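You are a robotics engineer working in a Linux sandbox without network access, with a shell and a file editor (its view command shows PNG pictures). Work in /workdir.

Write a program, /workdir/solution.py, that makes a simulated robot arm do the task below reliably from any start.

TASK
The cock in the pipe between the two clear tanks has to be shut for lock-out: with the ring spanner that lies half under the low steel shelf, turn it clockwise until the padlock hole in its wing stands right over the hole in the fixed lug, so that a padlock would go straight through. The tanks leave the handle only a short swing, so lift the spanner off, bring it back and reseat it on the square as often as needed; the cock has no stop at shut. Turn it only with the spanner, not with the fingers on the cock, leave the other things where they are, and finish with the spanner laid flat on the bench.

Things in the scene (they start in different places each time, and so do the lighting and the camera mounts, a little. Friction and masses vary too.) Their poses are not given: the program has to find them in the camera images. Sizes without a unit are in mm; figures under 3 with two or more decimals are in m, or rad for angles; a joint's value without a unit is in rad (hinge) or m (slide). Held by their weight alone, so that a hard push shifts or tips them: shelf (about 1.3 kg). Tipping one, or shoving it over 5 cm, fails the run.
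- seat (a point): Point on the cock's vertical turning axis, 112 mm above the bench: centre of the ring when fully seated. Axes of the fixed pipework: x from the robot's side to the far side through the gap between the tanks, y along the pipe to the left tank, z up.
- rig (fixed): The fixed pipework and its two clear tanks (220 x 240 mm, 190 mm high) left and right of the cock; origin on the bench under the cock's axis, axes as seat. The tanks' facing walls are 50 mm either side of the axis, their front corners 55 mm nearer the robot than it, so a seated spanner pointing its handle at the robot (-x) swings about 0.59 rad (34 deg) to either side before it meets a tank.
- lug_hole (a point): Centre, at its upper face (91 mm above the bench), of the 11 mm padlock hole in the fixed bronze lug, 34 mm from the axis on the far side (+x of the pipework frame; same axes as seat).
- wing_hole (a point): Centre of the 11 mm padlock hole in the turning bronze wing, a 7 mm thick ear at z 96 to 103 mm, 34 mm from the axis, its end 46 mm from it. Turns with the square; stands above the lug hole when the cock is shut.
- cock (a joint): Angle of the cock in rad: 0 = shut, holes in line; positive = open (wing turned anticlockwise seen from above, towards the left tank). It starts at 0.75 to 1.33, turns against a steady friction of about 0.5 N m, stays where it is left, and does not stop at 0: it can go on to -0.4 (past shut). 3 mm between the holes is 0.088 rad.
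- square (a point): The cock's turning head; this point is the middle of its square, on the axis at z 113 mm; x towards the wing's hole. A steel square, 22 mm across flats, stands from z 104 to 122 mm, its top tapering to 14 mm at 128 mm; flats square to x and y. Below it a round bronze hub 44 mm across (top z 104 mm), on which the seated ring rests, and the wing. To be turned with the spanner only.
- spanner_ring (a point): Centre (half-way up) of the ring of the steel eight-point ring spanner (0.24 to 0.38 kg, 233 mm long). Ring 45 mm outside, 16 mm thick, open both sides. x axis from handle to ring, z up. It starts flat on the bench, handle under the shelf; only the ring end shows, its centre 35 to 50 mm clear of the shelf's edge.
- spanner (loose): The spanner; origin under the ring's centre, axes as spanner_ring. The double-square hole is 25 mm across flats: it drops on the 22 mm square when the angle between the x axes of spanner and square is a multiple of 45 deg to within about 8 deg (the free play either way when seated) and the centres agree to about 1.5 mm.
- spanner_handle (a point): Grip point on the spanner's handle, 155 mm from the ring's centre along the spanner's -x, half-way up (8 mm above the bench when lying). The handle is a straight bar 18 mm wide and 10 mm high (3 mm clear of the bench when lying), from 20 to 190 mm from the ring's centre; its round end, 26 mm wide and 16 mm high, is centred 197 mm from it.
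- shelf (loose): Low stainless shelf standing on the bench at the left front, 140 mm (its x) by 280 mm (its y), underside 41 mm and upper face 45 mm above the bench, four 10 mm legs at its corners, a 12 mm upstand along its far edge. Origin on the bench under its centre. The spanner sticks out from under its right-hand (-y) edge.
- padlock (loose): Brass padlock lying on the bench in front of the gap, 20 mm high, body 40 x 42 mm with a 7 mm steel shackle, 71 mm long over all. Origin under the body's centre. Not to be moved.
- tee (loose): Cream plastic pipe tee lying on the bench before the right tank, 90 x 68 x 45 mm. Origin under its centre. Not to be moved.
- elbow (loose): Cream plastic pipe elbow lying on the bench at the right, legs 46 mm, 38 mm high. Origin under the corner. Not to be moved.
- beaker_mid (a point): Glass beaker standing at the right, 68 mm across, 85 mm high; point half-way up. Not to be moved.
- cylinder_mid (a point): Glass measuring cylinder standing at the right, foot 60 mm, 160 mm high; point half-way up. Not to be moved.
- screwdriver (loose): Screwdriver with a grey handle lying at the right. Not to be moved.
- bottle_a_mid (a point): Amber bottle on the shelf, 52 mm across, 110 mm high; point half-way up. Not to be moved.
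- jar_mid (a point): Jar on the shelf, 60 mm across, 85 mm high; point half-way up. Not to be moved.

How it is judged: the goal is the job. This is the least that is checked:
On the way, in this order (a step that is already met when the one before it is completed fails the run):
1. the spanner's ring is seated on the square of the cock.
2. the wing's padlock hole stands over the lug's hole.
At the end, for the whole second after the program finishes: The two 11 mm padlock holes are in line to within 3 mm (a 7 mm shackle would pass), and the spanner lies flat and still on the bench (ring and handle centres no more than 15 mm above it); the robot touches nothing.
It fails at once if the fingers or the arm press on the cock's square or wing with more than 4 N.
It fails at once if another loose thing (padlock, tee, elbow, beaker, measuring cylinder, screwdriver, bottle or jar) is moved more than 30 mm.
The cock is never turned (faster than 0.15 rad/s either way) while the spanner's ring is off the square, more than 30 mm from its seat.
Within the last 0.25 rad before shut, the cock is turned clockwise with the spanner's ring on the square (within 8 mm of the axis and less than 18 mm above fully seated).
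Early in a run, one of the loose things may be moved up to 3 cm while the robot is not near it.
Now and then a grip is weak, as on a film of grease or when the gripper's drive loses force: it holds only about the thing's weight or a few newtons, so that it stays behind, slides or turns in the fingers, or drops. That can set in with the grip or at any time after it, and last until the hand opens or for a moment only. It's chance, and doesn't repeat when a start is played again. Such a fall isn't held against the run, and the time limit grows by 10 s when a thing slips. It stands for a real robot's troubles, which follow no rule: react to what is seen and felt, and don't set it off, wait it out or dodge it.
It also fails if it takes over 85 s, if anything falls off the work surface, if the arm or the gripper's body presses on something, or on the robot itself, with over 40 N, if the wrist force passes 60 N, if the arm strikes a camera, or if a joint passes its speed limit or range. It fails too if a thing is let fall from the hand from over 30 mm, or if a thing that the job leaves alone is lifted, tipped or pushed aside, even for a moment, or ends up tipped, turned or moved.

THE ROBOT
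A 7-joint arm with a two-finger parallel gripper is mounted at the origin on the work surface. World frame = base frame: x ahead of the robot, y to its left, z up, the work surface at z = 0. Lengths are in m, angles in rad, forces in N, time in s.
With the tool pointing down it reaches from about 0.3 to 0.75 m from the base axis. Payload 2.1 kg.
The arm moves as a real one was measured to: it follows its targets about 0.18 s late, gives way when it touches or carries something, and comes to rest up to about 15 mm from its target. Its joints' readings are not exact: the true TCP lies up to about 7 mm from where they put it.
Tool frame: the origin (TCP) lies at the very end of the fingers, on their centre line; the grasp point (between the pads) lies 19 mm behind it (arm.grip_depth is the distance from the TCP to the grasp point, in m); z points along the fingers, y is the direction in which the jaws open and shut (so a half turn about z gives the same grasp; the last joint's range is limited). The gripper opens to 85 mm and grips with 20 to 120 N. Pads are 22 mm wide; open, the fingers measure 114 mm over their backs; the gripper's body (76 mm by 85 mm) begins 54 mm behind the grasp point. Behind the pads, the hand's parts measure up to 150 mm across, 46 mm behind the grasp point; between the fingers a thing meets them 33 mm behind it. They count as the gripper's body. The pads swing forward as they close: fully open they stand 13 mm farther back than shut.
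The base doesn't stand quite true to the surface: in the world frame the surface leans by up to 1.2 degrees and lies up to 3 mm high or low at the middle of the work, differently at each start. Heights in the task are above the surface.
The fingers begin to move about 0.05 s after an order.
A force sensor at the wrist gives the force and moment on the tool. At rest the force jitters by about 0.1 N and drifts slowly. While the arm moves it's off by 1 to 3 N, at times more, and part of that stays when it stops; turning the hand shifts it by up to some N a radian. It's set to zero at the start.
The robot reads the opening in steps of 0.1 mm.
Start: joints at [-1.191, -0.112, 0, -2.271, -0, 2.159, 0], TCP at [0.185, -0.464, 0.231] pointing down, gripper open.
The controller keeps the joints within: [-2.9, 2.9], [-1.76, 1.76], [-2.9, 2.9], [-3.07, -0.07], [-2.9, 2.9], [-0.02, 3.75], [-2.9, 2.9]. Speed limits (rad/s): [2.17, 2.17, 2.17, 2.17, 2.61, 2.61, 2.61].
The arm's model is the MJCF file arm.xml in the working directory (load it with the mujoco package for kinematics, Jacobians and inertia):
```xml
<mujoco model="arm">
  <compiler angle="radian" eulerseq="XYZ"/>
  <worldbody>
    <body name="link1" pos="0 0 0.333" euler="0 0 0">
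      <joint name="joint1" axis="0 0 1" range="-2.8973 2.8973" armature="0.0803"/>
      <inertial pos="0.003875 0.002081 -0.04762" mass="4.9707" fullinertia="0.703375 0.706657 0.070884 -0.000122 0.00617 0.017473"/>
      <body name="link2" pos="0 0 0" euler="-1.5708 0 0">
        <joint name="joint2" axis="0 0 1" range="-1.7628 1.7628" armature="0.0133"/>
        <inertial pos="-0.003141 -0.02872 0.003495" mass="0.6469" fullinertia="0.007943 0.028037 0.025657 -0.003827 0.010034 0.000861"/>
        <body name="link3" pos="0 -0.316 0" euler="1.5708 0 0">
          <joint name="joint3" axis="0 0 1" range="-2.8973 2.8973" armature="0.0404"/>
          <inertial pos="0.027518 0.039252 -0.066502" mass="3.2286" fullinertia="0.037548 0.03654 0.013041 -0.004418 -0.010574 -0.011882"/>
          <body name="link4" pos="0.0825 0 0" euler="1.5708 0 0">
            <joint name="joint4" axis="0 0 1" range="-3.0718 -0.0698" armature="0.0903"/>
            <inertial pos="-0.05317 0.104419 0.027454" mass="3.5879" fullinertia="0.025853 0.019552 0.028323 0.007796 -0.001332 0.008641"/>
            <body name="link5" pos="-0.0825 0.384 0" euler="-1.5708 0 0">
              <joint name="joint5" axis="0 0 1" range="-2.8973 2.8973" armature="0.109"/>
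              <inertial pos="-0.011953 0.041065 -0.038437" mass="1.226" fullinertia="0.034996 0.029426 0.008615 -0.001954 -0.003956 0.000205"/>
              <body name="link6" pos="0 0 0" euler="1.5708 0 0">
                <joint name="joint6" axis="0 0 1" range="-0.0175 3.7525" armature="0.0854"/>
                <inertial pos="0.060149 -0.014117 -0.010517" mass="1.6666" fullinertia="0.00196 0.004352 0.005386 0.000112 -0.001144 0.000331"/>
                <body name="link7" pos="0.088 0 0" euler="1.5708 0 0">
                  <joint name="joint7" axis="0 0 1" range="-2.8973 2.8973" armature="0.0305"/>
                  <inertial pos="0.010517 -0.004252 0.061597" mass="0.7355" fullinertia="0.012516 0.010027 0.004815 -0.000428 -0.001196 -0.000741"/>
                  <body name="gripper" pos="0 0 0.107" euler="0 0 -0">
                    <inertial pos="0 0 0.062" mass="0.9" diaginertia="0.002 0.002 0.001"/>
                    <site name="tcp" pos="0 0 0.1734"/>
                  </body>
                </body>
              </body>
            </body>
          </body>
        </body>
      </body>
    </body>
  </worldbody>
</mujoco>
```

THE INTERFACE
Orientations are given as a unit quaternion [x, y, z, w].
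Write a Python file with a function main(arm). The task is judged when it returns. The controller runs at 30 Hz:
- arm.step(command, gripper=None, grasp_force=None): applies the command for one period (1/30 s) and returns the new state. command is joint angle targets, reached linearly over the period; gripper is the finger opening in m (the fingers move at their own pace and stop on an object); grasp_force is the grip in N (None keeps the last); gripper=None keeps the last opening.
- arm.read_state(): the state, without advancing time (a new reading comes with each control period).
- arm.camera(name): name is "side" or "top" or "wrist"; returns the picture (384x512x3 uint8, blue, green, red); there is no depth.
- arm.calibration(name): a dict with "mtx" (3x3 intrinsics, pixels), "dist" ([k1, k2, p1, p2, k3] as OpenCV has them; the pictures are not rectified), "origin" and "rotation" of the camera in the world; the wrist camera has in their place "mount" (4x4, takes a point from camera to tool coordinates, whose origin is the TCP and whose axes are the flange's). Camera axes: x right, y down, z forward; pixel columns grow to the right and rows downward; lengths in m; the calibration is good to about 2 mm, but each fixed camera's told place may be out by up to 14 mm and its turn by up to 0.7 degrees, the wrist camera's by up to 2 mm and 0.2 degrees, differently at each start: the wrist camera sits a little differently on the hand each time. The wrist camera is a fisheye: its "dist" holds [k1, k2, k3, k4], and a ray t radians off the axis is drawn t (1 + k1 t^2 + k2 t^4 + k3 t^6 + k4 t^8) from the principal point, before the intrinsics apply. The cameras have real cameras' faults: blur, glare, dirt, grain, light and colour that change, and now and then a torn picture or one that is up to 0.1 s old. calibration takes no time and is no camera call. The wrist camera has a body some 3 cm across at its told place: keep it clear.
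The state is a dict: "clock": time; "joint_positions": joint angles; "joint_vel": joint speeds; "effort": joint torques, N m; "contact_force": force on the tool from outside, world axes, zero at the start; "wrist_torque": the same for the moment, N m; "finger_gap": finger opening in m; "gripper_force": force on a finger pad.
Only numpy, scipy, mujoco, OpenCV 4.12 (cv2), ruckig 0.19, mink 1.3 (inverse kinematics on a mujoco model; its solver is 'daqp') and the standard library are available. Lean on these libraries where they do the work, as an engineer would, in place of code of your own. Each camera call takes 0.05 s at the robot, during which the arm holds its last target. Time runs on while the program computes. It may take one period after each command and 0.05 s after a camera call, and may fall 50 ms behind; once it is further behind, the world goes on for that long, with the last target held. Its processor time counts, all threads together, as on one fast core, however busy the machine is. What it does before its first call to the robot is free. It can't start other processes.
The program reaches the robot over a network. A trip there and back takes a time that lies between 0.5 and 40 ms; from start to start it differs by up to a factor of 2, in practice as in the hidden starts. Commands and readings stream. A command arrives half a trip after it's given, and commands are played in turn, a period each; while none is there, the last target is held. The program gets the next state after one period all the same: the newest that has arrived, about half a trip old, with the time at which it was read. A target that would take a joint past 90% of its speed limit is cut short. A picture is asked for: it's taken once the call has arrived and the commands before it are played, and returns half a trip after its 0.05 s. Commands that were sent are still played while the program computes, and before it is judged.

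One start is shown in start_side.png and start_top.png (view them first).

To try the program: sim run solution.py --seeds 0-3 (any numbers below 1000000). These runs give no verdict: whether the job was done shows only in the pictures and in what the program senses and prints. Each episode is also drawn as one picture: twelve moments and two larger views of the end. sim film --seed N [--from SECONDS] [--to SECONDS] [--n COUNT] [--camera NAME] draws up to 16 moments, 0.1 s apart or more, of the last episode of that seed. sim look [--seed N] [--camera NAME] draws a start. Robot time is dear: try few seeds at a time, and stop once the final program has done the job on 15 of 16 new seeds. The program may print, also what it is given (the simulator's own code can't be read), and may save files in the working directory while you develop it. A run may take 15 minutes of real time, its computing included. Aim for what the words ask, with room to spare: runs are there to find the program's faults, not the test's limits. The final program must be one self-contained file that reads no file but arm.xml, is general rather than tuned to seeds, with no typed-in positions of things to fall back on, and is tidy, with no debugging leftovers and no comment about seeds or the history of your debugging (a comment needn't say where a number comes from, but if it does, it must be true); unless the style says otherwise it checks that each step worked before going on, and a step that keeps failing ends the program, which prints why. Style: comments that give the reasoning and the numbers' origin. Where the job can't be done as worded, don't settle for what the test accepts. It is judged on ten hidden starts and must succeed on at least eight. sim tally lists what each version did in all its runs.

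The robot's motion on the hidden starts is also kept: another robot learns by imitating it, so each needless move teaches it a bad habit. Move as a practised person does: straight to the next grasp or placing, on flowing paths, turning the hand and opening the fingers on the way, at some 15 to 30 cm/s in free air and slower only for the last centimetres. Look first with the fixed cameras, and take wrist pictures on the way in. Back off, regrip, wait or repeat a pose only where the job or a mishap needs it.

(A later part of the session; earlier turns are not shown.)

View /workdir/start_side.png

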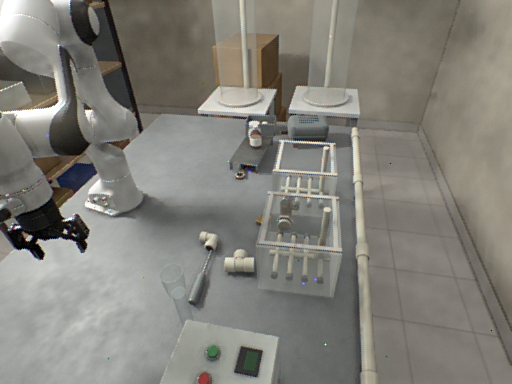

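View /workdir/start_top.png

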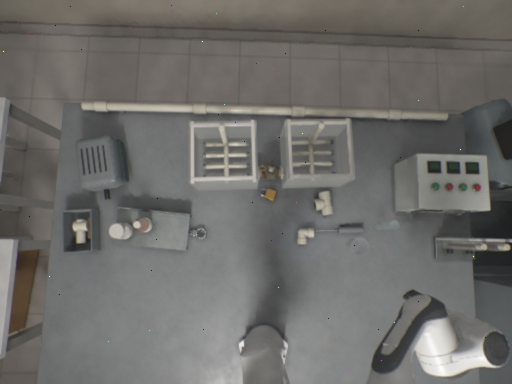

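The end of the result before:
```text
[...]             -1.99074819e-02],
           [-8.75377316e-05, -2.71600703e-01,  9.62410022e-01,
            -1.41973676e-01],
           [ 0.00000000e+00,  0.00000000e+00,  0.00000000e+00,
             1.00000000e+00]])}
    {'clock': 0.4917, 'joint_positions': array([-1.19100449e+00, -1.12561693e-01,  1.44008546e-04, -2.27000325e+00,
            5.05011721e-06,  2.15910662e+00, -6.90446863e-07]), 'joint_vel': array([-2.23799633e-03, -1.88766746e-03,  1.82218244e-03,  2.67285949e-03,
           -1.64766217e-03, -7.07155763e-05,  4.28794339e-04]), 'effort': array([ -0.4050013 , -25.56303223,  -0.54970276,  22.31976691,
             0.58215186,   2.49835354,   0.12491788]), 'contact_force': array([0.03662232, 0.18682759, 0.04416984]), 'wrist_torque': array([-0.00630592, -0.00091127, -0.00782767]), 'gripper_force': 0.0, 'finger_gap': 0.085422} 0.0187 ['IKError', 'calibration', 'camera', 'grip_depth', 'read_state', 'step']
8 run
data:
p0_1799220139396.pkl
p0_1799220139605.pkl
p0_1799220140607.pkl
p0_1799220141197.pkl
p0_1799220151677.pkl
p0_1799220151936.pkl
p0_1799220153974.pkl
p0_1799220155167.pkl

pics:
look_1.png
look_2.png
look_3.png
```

```bash
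cd /workdir; cat > dev/ortho.py <<'E'
import numpy as np, cv2, pickle, glob
from scipy.spatial.transform import Rotation as Rot
def proj(c,P):
    R=Rot.from_quat(c['rotation']).as_matrix()
    p=(P-c['origin'])@R
    return cv2.projectPoints(p.reshape(-1,3),np.zeros(3),np.zeros(3),c['mtx'],c['dist'])[0].reshape(P.shape[:-1]+(2,)).astype(np.float32)
out=[]
for f in sorted(glob.glob('data/p0*')):
    d=pickle.load(open(f,'rb'));c,ims=d['top']
    X,Y=np.meshgrid(np.arange(0.85,0.3,-0.0015),np.arange(0.6,-0.35,-0.0015),indexing='ij')
    m=proj(c,np.dstack([X,Y,0*X+0.01]))
    out.append(cv2.remap(ims[0],m[...,0],m[...,1],cv2.INTER_CUBIC))
cv2.imwrite('pics/o.png',np.vstack([np.hstack(out[i:i+2]) for i in range(0,8,2)]))
E
python dev/ortho.py
```

View /workdir/pics/o.png

View /workdir/pics/look_2.png

View /workdir/pics/look_3.png

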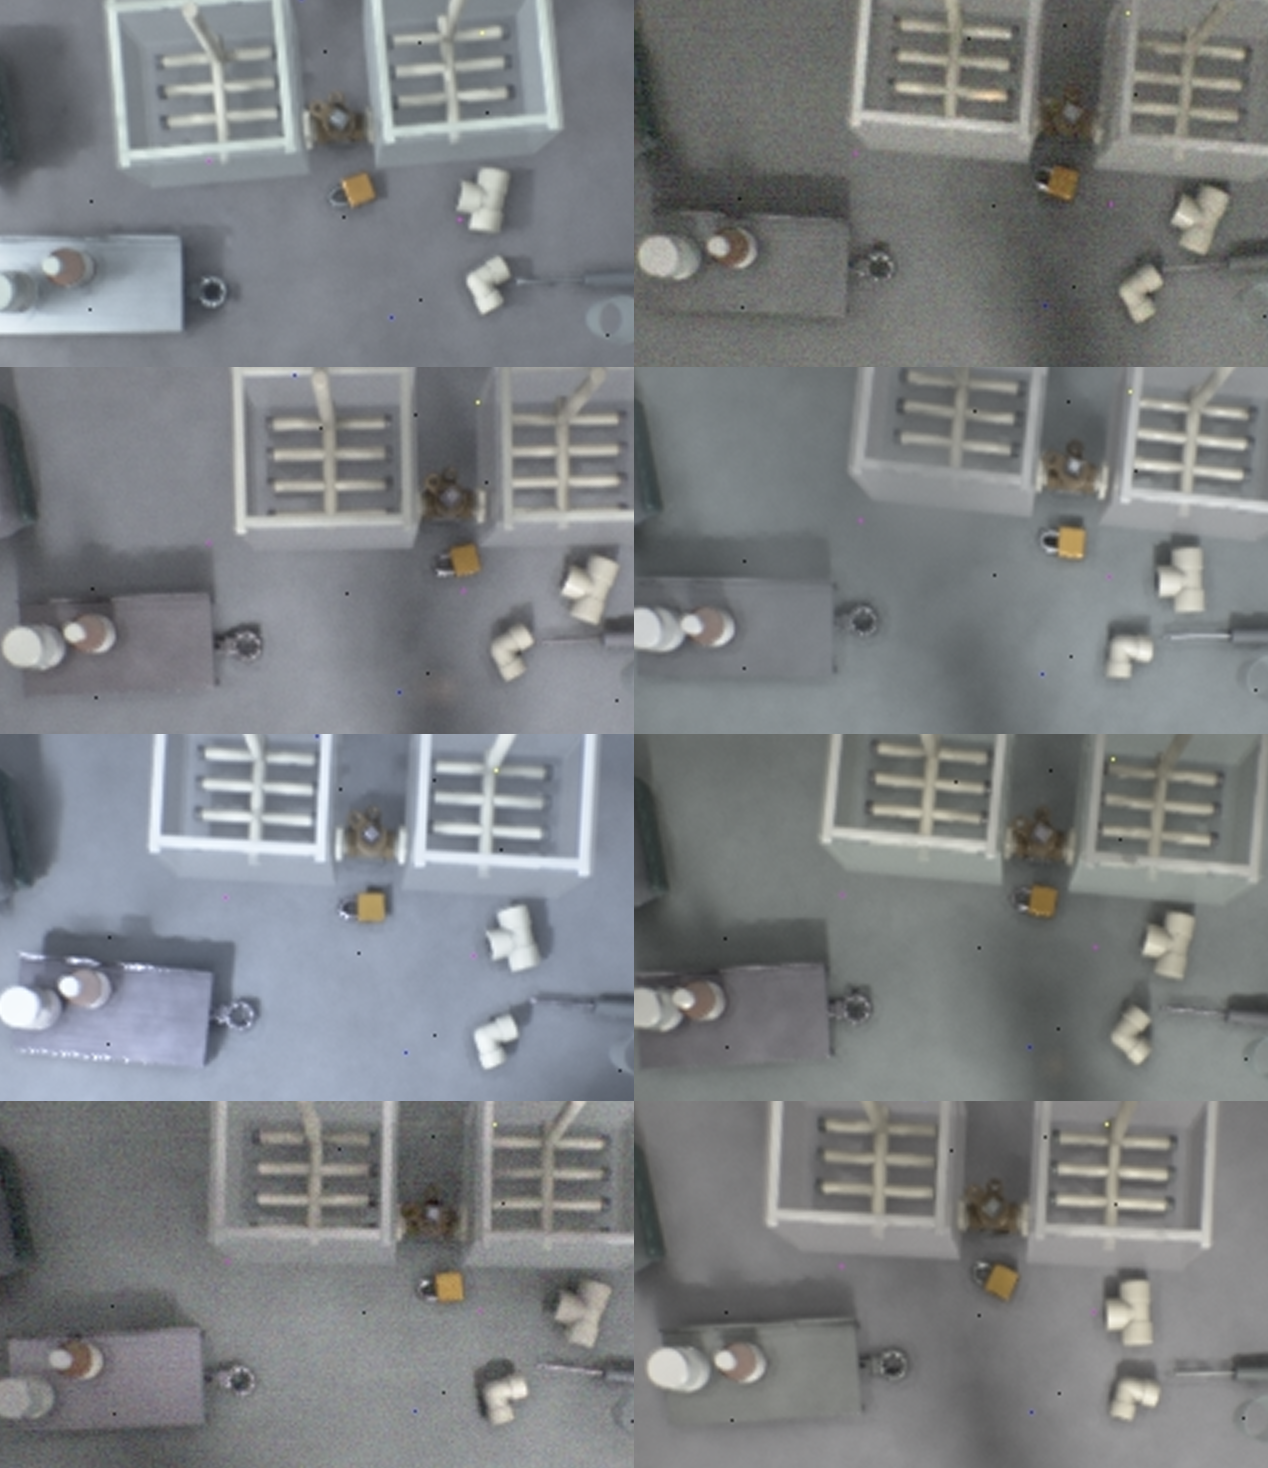

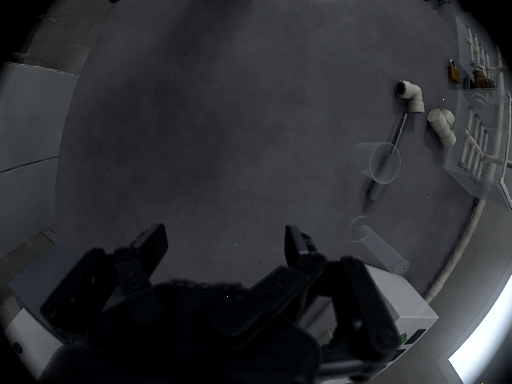

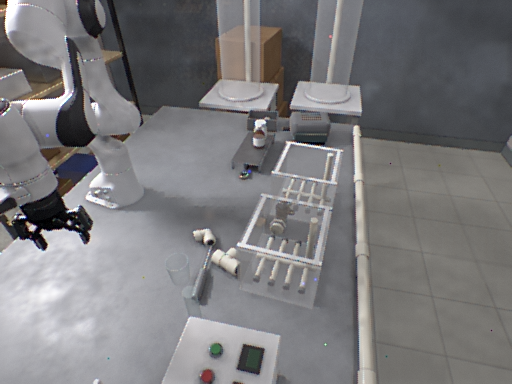

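```bash
cd /workdir; cat > dev/kin.py <<'E'
import numpy as np, mujoco
from scipy.spatial.transform import Rotation as Rot
m=mujoco.MjModel.from_xml_path('arm.xml');d=mujoco.MjData(m)
def fk(q):
    d.qpos[:]=q;mujoco.mj_kinematics(m,d);mujoco.mj_comPos(m,d)
    return d.site_xpos[0].copy(),d.site_xmat[0].reshape(3,3).copy()
def toolR(yaw,a):  # yaw: heading of ring
    z=np.array([np.sin(a),0,-np.cos(a)]);x=np.array([-np.cos(a),0,-np.sin(a)])
    return Rot.from_euler('z',yaw).as_matrix()@np.c_[x,np.cross(z,x),z]
def ik(p,R,q,q3):
    q=q.copy();q[2]=q3
    for i in range(200):
        P,Q=fk(q);J=np.zeros((6,7));mujoco.mj_jacSite(m,d,J[:3],J[3:],0)
        e=np.r_[p-P,Rot.from_matrix(R@Q.T).as_rotvec()]
        if np.linalg.norm(e)<1e-6:break
        J[:,0]=0
        dq=J.T@np.linalg.solve(J@J.T+1e-5*np.eye(6),e);q+=dq*min(1,.2/abs(dq).max())
    return q,np.linalg.norm(e)
if __name__=='__main__':
  np.set_printoptions(precision=2,suppress=True,linewidth=150)
  for a in (0,0.25,0.4):
   for q1 in (-0.8,-1.2,-1.6):
    print('a',a,'q1',q1)
    for c,ry in (((0.68,-0.08),0.12),((0.63,0.1),-0.12)):
     for phi in (0.5,0,-0.5):
      y=phi+ry;L=0.125
      p=np.array([c[0]-L*np.cos(y),c[1]-L*np.sin(y),0.11])
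      q,e=ik(p,toolR(y,a),np.array([q1,.6,1,-2.2,-.8,2.2,-2.]),1.0);fk(q)
      print('  ',c,phi,q,round(e,4),d.xpos[4])
E
python dev/kin.py
```

```text
a 0 q1 -0.8
   (0.68, -0.08) 0.5 [-0.8   0.39  0.57 -2.02 -0.29  2.33 -3.83] 0.0 [ 0.16 -0.1   0.6 ]
   (0.68, -0.08) 0 [-0.8   0.31  0.64 -2.15 -0.27  2.38 -3.25] 0.0 [ 0.15 -0.08  0.61]
   (0.68, -0.08) -0.5 [-0.8   0.34  0.76 -2.15 -0.33  2.37 -2.59] 0.0 [ 0.15 -0.08  0.61]
   (0.63, 0.1) 0.5 [-0.8   0.21  0.9  -2.32 -0.25  2.44 -3.24] 0.0 [ 0.13 -0.04  0.63]
   (0.63, 0.1) 0 [-0.8   0.26  1.02 -2.31 -0.34  2.42 -2.56] 0.0 [ 0.14 -0.04  0.63]
   (0.63, 0.1) -0.5 [-0.8   0.54  1.16 -2.15 -0.66  2.27 -1.76] 0.0 [ 0.19 -0.08  0.59]
a 0 q1 -1.2
   (0.68, -0.08) 0.5 [-1.2   0.59  1.02 -1.99 -0.64  2.22 -3.6 ] 0.0 [ 0.14 -0.17  0.57]
   (0.68, -0.08) 0 [-1.2   0.5   1.07 -2.13 -0.59  2.29 -3.03] 0.0 [ 0.13 -0.15  0.59]
   (0.68, -0.08) -0.5 [-1.2   0.64  1.21 -2.11 -0.77  2.2  -2.31] 0.0 [ 0.15 -0.17  0.57]
   (0.63, 0.1) 0.5 [-1.2   0.51  1.32 -2.29 -0.69  2.3  -2.94] 0.0 [ 0.14 -0.13  0.6 ]
   (0.63, 0.1) 0 [-1.2   0.95  1.5  -2.23 -1.12  2.   -2.05] 0.0546 [ 0.17 -0.21  0.51]
   (0.63, 0.1) -0.5 [-1.2   1.15  1.6  -2.11 -1.36  1.87 -1.28] 0.4003 [ 0.18 -0.24  0.46]
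a 0 q1 -1.6
   (0.68, -0.08) 0.5 [-1.6   1.38  1.62 -1.93 -1.43  1.65 -3.16] 0.2975 [ 0.07 -0.31  0.4 ]
   (0.68, -0.08) 0 [-1.6   1.09  1.52 -2.07 -1.25  1.9  -2.57] 0.2997 [ 0.07 -0.28  0.48]
   (0.68, -0.08) -0.5 [-1.6   1.17  1.61 -2.09 -1.38  1.85 -1.86] 0.4686 [ 0.07 -0.29  0.46]
   (0.63, 0.1) 0.5 [-1.6  -1.15  1.57 -2.22  1.27  1.84 -4.23] 0.0797 [0.09 0.29 0.46]
   (0.63, 0.1) 0 [-1.6  -0.57  1.8  -2.27  0.75  2.26 -3.32] 0.0 [0.09 0.18 0.59]
   (0.63, 0.1) -0.5 [-1.6  -0.74  1.83 -2.13  0.89  2.13 -2.79] 0.0 [0.09 0.23 0.55]
a 0.25 q1 -0.8
   (0.68, -0.08) 0.5 [-0.8   0.3   0.49 -2.19  0.12  2.6  -4.2 ] 0.0 [ 0.14 -0.09  0.61]
   (0.68, -0.08) 0 [-0.8   0.18  0.6  -2.4  -0.06  2.78 -3.43] 0.0 [ 0.12 -0.06  0.63]
   (0.68, -0.08) -0.5 [-0.8   0.21  0.73 -2.37 -0.53  2.72 -2.4 ] 0.0 [ 0.13 -0.05  0.63]
   (0.63, 0.1) 0.5 [-0.8   0.06  0.89 -2.56  0.09  2.83 -3.53] 0.0 [ 0.09 -0.01  0.65]
   (0.63, 0.1) 0 [-0.8   0.09  1.01 -2.53 -0.44  2.78 -2.43] 0.0 [ 0.1  -0.    0.64]
   (0.63, 0.1) -0.5 [-0.8   0.47  1.2  -2.26 -0.97  2.34 -1.46] 0.0 [ 0.17 -0.07  0.6 ]
a 0.25 q1 -1.2
   (0.68, -0.08) 0.5 [-1.2   0.42  0.89 -2.19 -0.21  2.59 -3.96] 0.0 [ 0.12 -0.14  0.6 ]
   (0.68, -0.08) 0 [-1.2   0.28  0.97 -2.38 -0.36  2.76 -3.21] 0.0 [ 0.11 -0.1   0.62]
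   (0.68, -0.08) -0.5 [-1.2   0.39  1.13 -2.33 -0.86  2.59 -2.18] 0.0 [ 0.12 -0.11  0.61]
   (0.63, 0.1) 0.5 [-1.2   0.13  1.26 -2.55 -0.12  2.83 -3.37] 0.0 [ 0.1  -0.03  0.64]
   (0.63, 0.1) 0 [-1.2   0.33  1.38 -2.48 -0.89  2.63 -2.12] 0.0 [ 0.12 -0.08  0.63]
   (0.63, 0.1) -0.5 [-1.2   0.57  1.52 -2.25 -1.28  2.29 -1.16] 0.3842 [ 0.14 -0.13  0.6 ]
a 0.25 q1 -1.6
   (0.68, -0.08) 0.5 [-1.6   1.02  1.38 -2.11 -1.08  2.23 -3.44] 0.0 [ 0.07 -0.28  0.49]
   (0.68, -0.08) 0 [-1.6   0.86  1.41 -2.29 -1.2   2.35 -2.69] 0.0 [ 0.07 -0.25  0.53]
   (0.68, -0.08) -0.5 [-1.6   0.96  1.55 -2.28 -1.47  2.13 -1.79] 0.2733 [ 0.07 -0.26  0.51]
   (0.63, 0.1) 0.5 [-1.6   0.88  1.57 -2.46 -1.39  2.36 -2.51] 0.1679 [ 0.08 -0.25  0.53]
   (0.63, 0.1) 0 [-1.6  -0.15  1.88 -2.54  0.14  2.82 -2.85] 0.0 [0.08 0.07 0.64]
   (0.63, 0.1) -0.5 [-1.6  -0.42  2.   -2.32  0.31  2.61 -2.32] 0.0 [0.08 0.16 0.61]
a 0.4 q1 -0.8
   (0.68, -0.08) 0.5 [-0.8   0.28  0.48 -2.25  0.47  2.68 -4.52] 0.0 [ 0.14 -0.09  0.62]
   (0.68, -0.08) 0 [-0.8   0.16  0.62 -2.51  0.25  3.01 -3.7 ] 0.0 [ 0.12 -0.05  0.63]
   (0.68, -0.08) -0.5 [-0.8   0.19  0.69 -2.43 -0.91  2.88 -2.06] 0.0 [ 0.12 -0.05  0.63]
   (0.63, 0.1) 0.5 [-0.8   0.04  0.95 -2.64  0.57  3.03 -3.94] 0.0 [0.09 0.   0.65]
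   (0.63, 0.1) 0 [-0.8   0.07  0.96 -2.59 -0.88  2.94 -2.03] 0.0 [ 0.1  -0.    0.65]
   (0.63, 0.1) -0.5 [-0.8   0.48  1.25 -2.3  -1.2   2.29 -1.25] 0.0 [ 0.17 -0.07  0.6 ]
a 0.4 q1 -1.2
   (0.68, -0.08) 0.5 [-1.2   0.37  0.86 -2.27  0.15  2.73 -4.29] 0.0 [ 0.12 -0.13  0.61]
   (0.68, -0.08) 0 [-1.2   0.24  0.94 -2.51 -0.25  3.01 -3.33] 0.0 [ 0.11 -0.09  0.63]
   (0.68, -0.08) -0.5 [-1.2   0.33  1.09 -2.4  -1.15  2.74 -1.91] 0.0 [ 0.12 -0.1   0.62]
   (0.63, 0.1) 0.5 [-1.2   0.08  1.31 -2.66  0.36  3.06 -3.78] 0.0 [ 0.09 -0.01  0.65]
   (0.63, 0.1) 0 [-1.2   0.22  1.35 -2.55 -1.14  2.81 -1.86] 0.0 [ 0.11 -0.05  0.64]
   (0.63, 0.1) -0.5 [-1.2  -1.55  1.57 -2.29  1.47  1.97 -2.9 ] 0.0464 [-0.04  0.32  0.34]
a 0.4 q1 -1.6
   (0.68, -0.08) 0.5 [-1.6   0.77  1.23 -2.23 -0.72  2.6  -3.69] 0.0 [ 0.07 -0.24  0.54]
   (0.68, -0.08) 0 [-1.6   0.61  1.28 -2.41 -1.16  2.75 -2.68] 0.0 [ 0.07 -0.2   0.58]
   (0.68, -0.08) -0.5 [-1.6   1.11  1.57 -2.41 -1.68  2.04 -1.77] 0.0665 [ 0.07 -0.29  0.47]
   (0.63, 0.1) 0.5 [-1.6  -0.19  1.8  -2.57  1.1   2.87 -4.32] 0.0 [0.08 0.08 0.64]
   (0.63, 0.1) 0 [-1.6  -0.1   1.82 -2.64 -0.38  3.04 -2.41] 0.0 [0.08 0.05 0.65]
   (0.63, 0.1) -0.5 [-1.6  -0.35  2.03 -2.4  -0.1   2.74 -1.95] 0.0 [0.08 0.14 0.62]
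```

```bash
cd /workdir; cat > dev/ortho2.py <<'E'
import numpy as np, cv2, pickle, glob
from scipy.spatial.transform import Rotation as Rot
def proj(c,P):
    R=Rot.from_quat(c['rotation']).as_matrix()
    p=(P-c['origin'])@R
    return cv2.projectPoints(p.reshape(-1,3),np.zeros(3),np.zeros(3),c['mtx'],c['dist'])[0].reshape(P.shape[:-1]+(2,)).astype(np.float32)
out=[];o2=[]
for f in sorted(glob.glob('data/p0*')):
    d=pickle.load(open(f,'rb'));c,ims=d['top'];print(c['origin'])
    im=np.mean(ims,0).astype(np.uint8)
    X,Y=np.meshgrid(np.arange(0.9,0.5,-0.001),np.arange(0.4,-0.4,-0.001),indexing='ij')
    m=proj(c,np.dstack([X,Y,0*X+0.19]))
    out.append(cv2.remap(im,m[...,0],m[...,1],cv2.INTER_CUBIC))
    X,Y=np.meshgrid(np.arange(0.52,0.34,-0.0005),np.arange(0.38,0.18,-0.0005),indexing='ij')
    m=proj(c,np.dstack([X,Y,0*X+0.016]))
    o2.append(cv2.remap(im,m[...,0],m[...,1],cv2.INTER_CUBIC))
cv2.imwrite('pics/o.png',np.vstack([np.hstack(out[i:i+2]) for i in range(0,4,2)]))
cv2.imwrite('pics/o2.png',np.vstack([np.hstack(o2[i:i+4]) for i in range(0,8,4)]))
E
python dev/ortho2.py
```

View /workdir/pics/o.png

View /workdir/pics/o2.png

```text
[0.42343478 0.04924719 1.24565163]
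[0.41683666 0.04356532 1.25690695]
[0.40845408 0.03748914 1.25216818]
[0.43064255 0.02058169 1.2314094 ]
[0.41737706 0.03592285 1.23273626]
[0.42015512 0.03801479 1.24804897]
[0.45827982 0.02878752 1.24536388]
[0.38607974 0.01425799 1.22932734]
```

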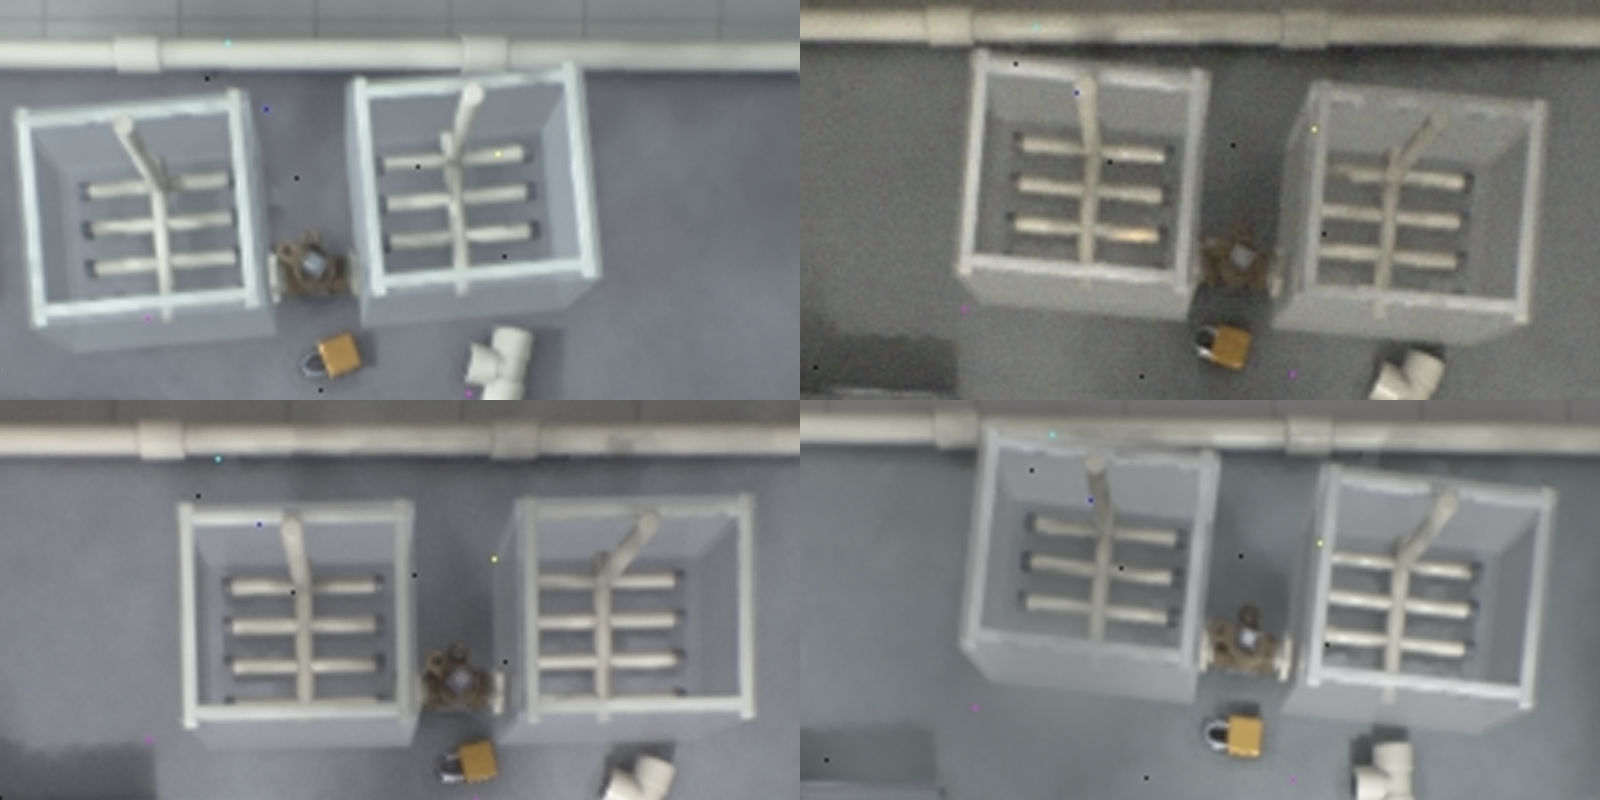

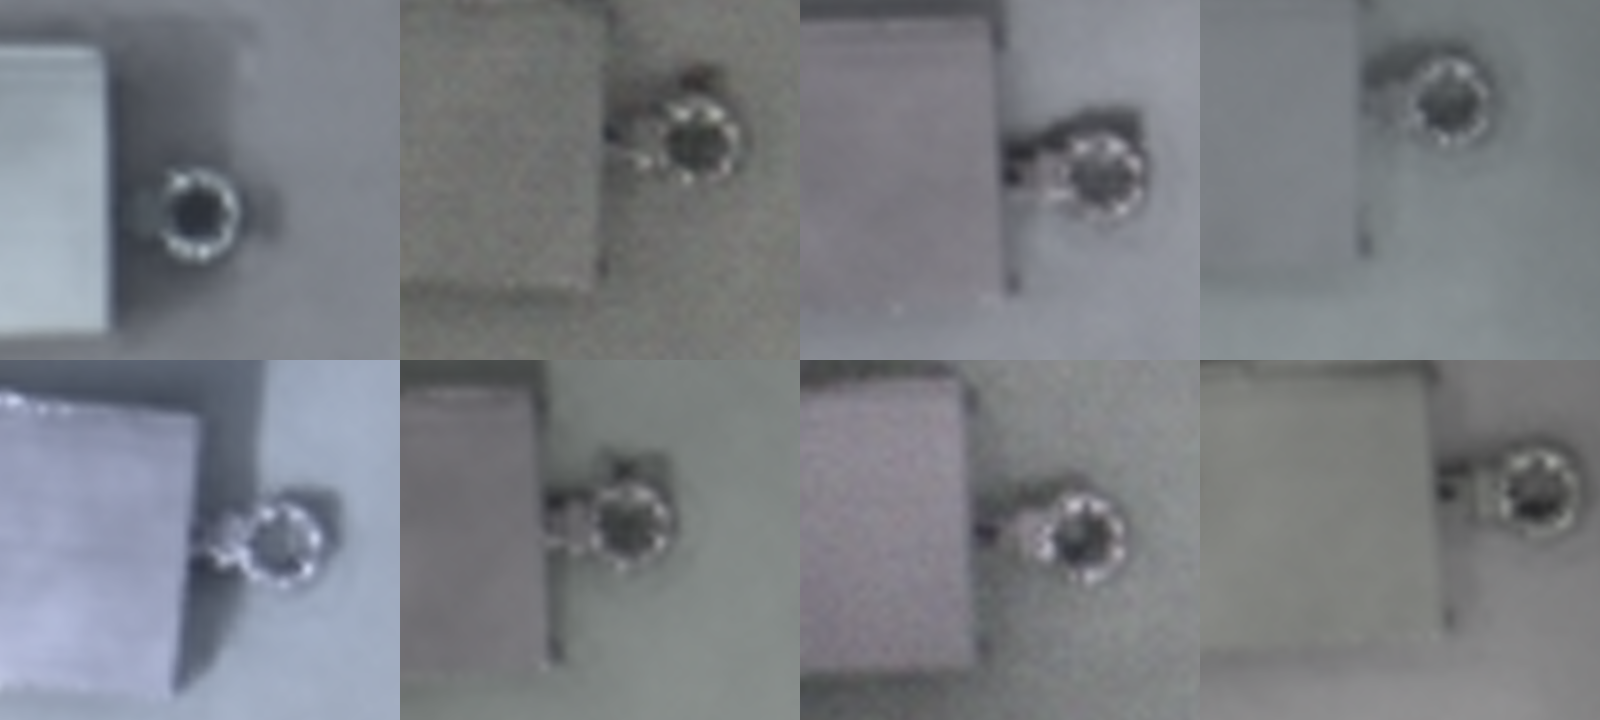

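```bash
cd /workdir; cat > dev/lib.py <<'E'
import numpy as np, cv2, mujoco, mink, ruckig
from scipy.spatial.transform import Rotation as Rot
cv2.setNumThreads(1)
DT=1/30
def rz(a):
    c,s=np.cos(a),np.sin(a);return np.array([[c,-s,0],[s,c,0],[0,0,1.]])
def hand_R(yaw,pitch=0.):
    return rz(yaw)@Rot.from_rotvec([0,-pitch,0]).as_matrix()@np.diag([1.,-1,-1])
class View:
    def __init__(s,img,cal,R,o,fish):
        s.img,s.K,s.D,s.R,s.o,s.fish=img,cal['mtx'],cal['dist'],R,o,fish
    def project(s,P):
        p=(P-s.o)@s.R;x,y,z=p[...,0],p[...,1],p[...,2];k=s.D
        if s.fish:
            r=np.hypot(x,y)+1e-9;t=np.arctan2(r,z);t2=t*t
            g=t*(1+t2*(k[0]+t2*(k[1]+t2*(k[2]+t2*k[3]))))/r;u,v=x*g,y*g
        else:
            x,y=x/z,y/z;r2=x*x+y*y;g=1+r2*(k[0]+r2*(k[1]+r2*k[4]))
            u=x*g+2*k[2]*x*y+k[3]*(r2+2*x*x);v=y*g+k[2]*(r2+2*y*y)+2*k[3]*x*y
        return np.stack([s.K[0,0]*u+s.K[0,2],s.K[1,1]*v+s.K[1,2]],-1).astype(np.float32)
    def plan(s,img,xs,ys,z):
        X,Y=np.meshgrid(xs,ys,indexing='ij');m=s.project(np.dstack([X,Y,np.full_like(X,z)]))
        return cv2.remap(img,m,None,cv2.INTER_LINEAR,borderMode=cv2.BORDER_REPLICATE)
def top_view(cal,ims):
    return View(np.mean(ims,0).astype(np.float32),cal,Rot.from_quat(cal['rotation']).as_matrix(),cal['origin'],False)
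def find_rig(v):
    g=np.log(v.img.mean(2)+8);st=0.004
    xs,ys=np.arange(0.40,1.02,st),np.arange(-0.55,0.55,st)
    I=v.plan(g,xs,ys,0.19);I=cv2.GaussianBlur(I,(0,0),0.7)
    rx=np.clip(I-np.maximum(np.roll(I,4,0),np.roll(I,-4,0)),-.03,.12)
    ry=np.clip(I-np.maximum(np.roll(I,4,1),np.roll(I,-4,1)),-.03,.12)
    best=(-9,)
    a=np.linspace(-.04,.15,12);b=np.linspace(.065,.275,12)
    along=np.array([(x,s*y) for s in(1,-1) for y in(.057,.283) for x in a])
    across=np.array([(x,s*y) for s in(1,-1) for x in(-.048,.158) for y in b])
    n0,n1=75,125;i0,j0=25,75
    for yaw in np.arange(-.24,.241,.015):
        S=np.zeros((n0,100),np.float32)
        for pts,r in((along,ry),(across,rx)):
            rp=np.pad(r,40)
            for i,j in np.rint(pts@rz(yaw)[:2,:2].T/st).astype(int):
                S+=rp[40+i0+i:40+i0+i+n0,40+88+j:40+88+j+100]
        k=np.unravel_index(S.argmax(),S.shape)
        if S[k]/96>best[0]:best=(S[k]/96,xs[i0+k[0]],ys[88+k[1]],yaw)
    return best
def find_ring(v):
    g=np.log(v.img.mean(2)+8);st=0.002
    xs,ys=np.arange(0.25,0.65,st),np.arange(0.0,0.5,st)
    I=cv2.GaussianBlur(v.plan(g,xs,ys,0.016),(0,0),1.0)
    def sh(r,a): return np.roll(I,(-round(r*np.cos(a)/st),-round(r*np.sin(a)/st)),(0,1))
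    D=[]
    for a in np.arange(16)*np.pi/8:
        m=sh(.018,a);D.append(np.clip(m-sh(.006,a),-.2,.2)+np.clip(m-sh(.027,a),-.1,.1))
    D=np.array(D);S=D.mean(0)-0.7*D.std(0)
    k=np.unravel_index(S.argmax(),S.shape);s=S[k]
    S[max(k[0]-10,0):k[0]+10,max(k[1]-10,0):k[1]+10]=-1
    return s,xs[k[0]],ys[k[1]],S.max()
class Robot:
    def __init__(s,arm):
        s.arm=arm;s.m=mujoco.MjModel.from_xml_path('arm.xml');s.d=mujoco.MjData(s.m)
        s.cfg=mink.Configuration(s.m);s.task=mink.FrameTask('tcp','site',1.,1.);s.post=mink.PostureTask(s.m,[0,0,.02,0,0,0,0])
        s.post.set_target(np.zeros(7));s.log=[];s.shots=[]
        s.st=arm.read_state();q=s.st['joint_positions'];s.cfg.update(q);p,R=s.fk(q)
        s.x=np.r_[p,np.arctan2(R[1,0],R[0,0]),0];s.v=np.zeros(5);s.a=np.zeros(5);s.cal=arm.calibration('wrist');s.g=None;s.f=None
    def fk(s,q):
        s.d.qpos[:]=q;mujoco.mj_kinematics(s.m,s.d);return s.d.site_xpos[0].copy(),s.d.site_xmat[0].reshape(3,3).copy()
    def tick(s):
        s.task.set_target(mink.SE3.from_rotation_and_translation(mink.SO3.from_matrix(hand_R(*s.x[3:])),s.x[:3]))
        for _ in range(2): s.cfg.integrate_inplace(mink.solve_ik(s.cfg,[s.task,s.post],1.,'daqp',1e-6),1.)
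        s.st=s.arm.step(s.cfg.q,s.g,s.f);s.log.append((s.x.copy(),s.cfg.q.copy(),s.st))
    def wait(s,t):
        for _ in range(round(t/DT)):s.tick()
    def move(s,x,v=.3,w=1.3):
        o=ruckig.Ruckig(5,DT);i=ruckig.InputParameter(5);u=ruckig.OutputParameter(5)
        i.current_position,i.current_velocity,i.current_acceleration=s.x,s.v,s.a;i.target_position=x
        i.max_velocity=[v]*3+[w]*2;i.max_acceleration=[.9]*3+[4]*2;i.max_jerk=[6]*3+[25]*2;i.synchronization=ruckig.Synchronization.Phase
        while True:
            r=o.update(i,u);u.pass_to_input(i);s.x,s.v,s.a=map(np.array,(u.new_position,u.new_velocity,u.new_acceleration));s.tick()
            if r!=ruckig.Result.Working:break
    def shot(s,tag,n=2):
        for _ in range(n):
            im=s.arm.camera('wrist');s.st=s.arm.read_state();s.shots.append((tag,im,s.st))
E
cat > dev/t1.py <<'E'
import sys,pickle,glob,time;sys.path.insert(0,'dev')
from lib import *
for f in sorted(glob.glob('data/p0*')):
    d=pickle.load(open(f,'rb'));v=top_view(*d['top']);t=time.time()
    print(np.round(find_rig(v),3),np.round(find_ring(v),3),time.time()-t)
E
python dev/t1.py
cat > dev/probe1.py <<'E'
import pickle,time
exec(open('dev/lib.py').read())
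def main(arm):
    r=Robot(arm);cal=arm.calibration('top');ims=[arm.camera('top') for _ in range(3)];v=top_view(cal,ims)
    _,cx,cy,cyaw=find_rig(v);_,rx,ry,_=find_ring(v);print(cx,cy,cyaw,rx,ry)
    for tag,x in (('c1',[cx-.03,cy-.04,.245,-1.2,0]),('c2',[cx-.12,cy+.0,.2,-1.57,0]),('r1',[rx,ry-.03,.16,-1.57,0]),('r2',[rx,ry,.07,-1.57,0]),('r3',[rx,ry,.07,1.57,0])):
        r.move(x);r.wait(.7);r.shot(tag)
        if tag=='c1': r.g=.018
        if tag=='c2': r.g=.07
    pickle.dump(dict(log=r.log,shots=r.shots,cal=r.cal,top=(cal,ims),rig=(cx,cy,cyaw),ring=(rx,ry)),open('data/p1_%d.pkl'%(cx*1e6+cy*1e3),'wb'))
E
sim run dev/probe1.py --seeds 0-3
```

```text
[ 0.054  0.684  0.102 -0.015] [0.275 0.414 0.282 0.175] 0.0512394905090332
[ 0.066  0.656 -0.046 -0.09 ] [0.179 0.446 0.232 0.161] 0.04900956153869629
[ 0.058  0.632 -0.066  0.015] [0.15  0.634 0.224 0.136] 0.04735994338989258
[ 0.052  0.676 -0.054 -0.105] [0.167 0.466 0.256 0.084] 0.04660463333129883
[ 0.051  0.688 -0.182 -0.015] [0.211 0.424 0.242 0.158] 0.04554128646850586
[ 0.04   0.672 -0.006 -0.12 ] [0.167 0.436 0.268 0.138] 0.04996371269226074
[ 0.061  0.66  -0.042 -0.015] [0.187 0.43  0.238 0.116] 0.04622197151184082
[ 0.068  0.664  0.058 -0.045] [0.173 0.452 0.212 0.123] 0.04623746871948242
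seed 0: ran (13.54 s)
  peaks (forces smoothed over 0.04 s; joint_speed as a share of its limit): {'wrist_N': 2.28, 'joint_speed': 0.5}
  printed:
    0.6760000000000003 -0.053999999999999604 -0.10499999999999987 0.4660000000000002 0.256
seed 1: ran (13.3 s)
  peaks (forces smoothed over 0.04 s; joint_speed as a share of its limit): {'wrist_N': 2.48, 'joint_speed': 0.5}
  printed:
    0.6840000000000003 0.10200000000000053 -0.014999999999999791 0.41400000000000015 0.28200000000000003
seed 2: ran (13.38 s)
  peaks (forces smoothed over 0.04 s; joint_speed as a share of its limit): {'wrist_N': 2.36, 'joint_speed': 0.5}
  printed:
    0.6560000000000002 -0.0459999999999996 -0.08999999999999986 0.4460000000000002 0.232
seed 3: stopped at 7.33 s: the arm or the gripper's body pressed on something with over 40 N (gripper body on rig_c7) (7.33 s)
  peaks (forces smoothed over 0.04 s; joint_speed as a share of its limit): {'wrist_N': 37.5, 'joint_speed': 0.39}
  printed:
    0.6320000000000002 -0.06599999999999961 0.015000000000000235 0.6340000000000003 0.224
seed 0 drawn, picture: /workdir/pics/film_12_0.png
seed 1 drawn, picture: /workdir/pics/film_12_1.png
seed 2 drawn, picture: /workdir/pics/film_12_2.png
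seed 3 drawn, picture: /workdir/pics/film_12_3.png
4 run
```

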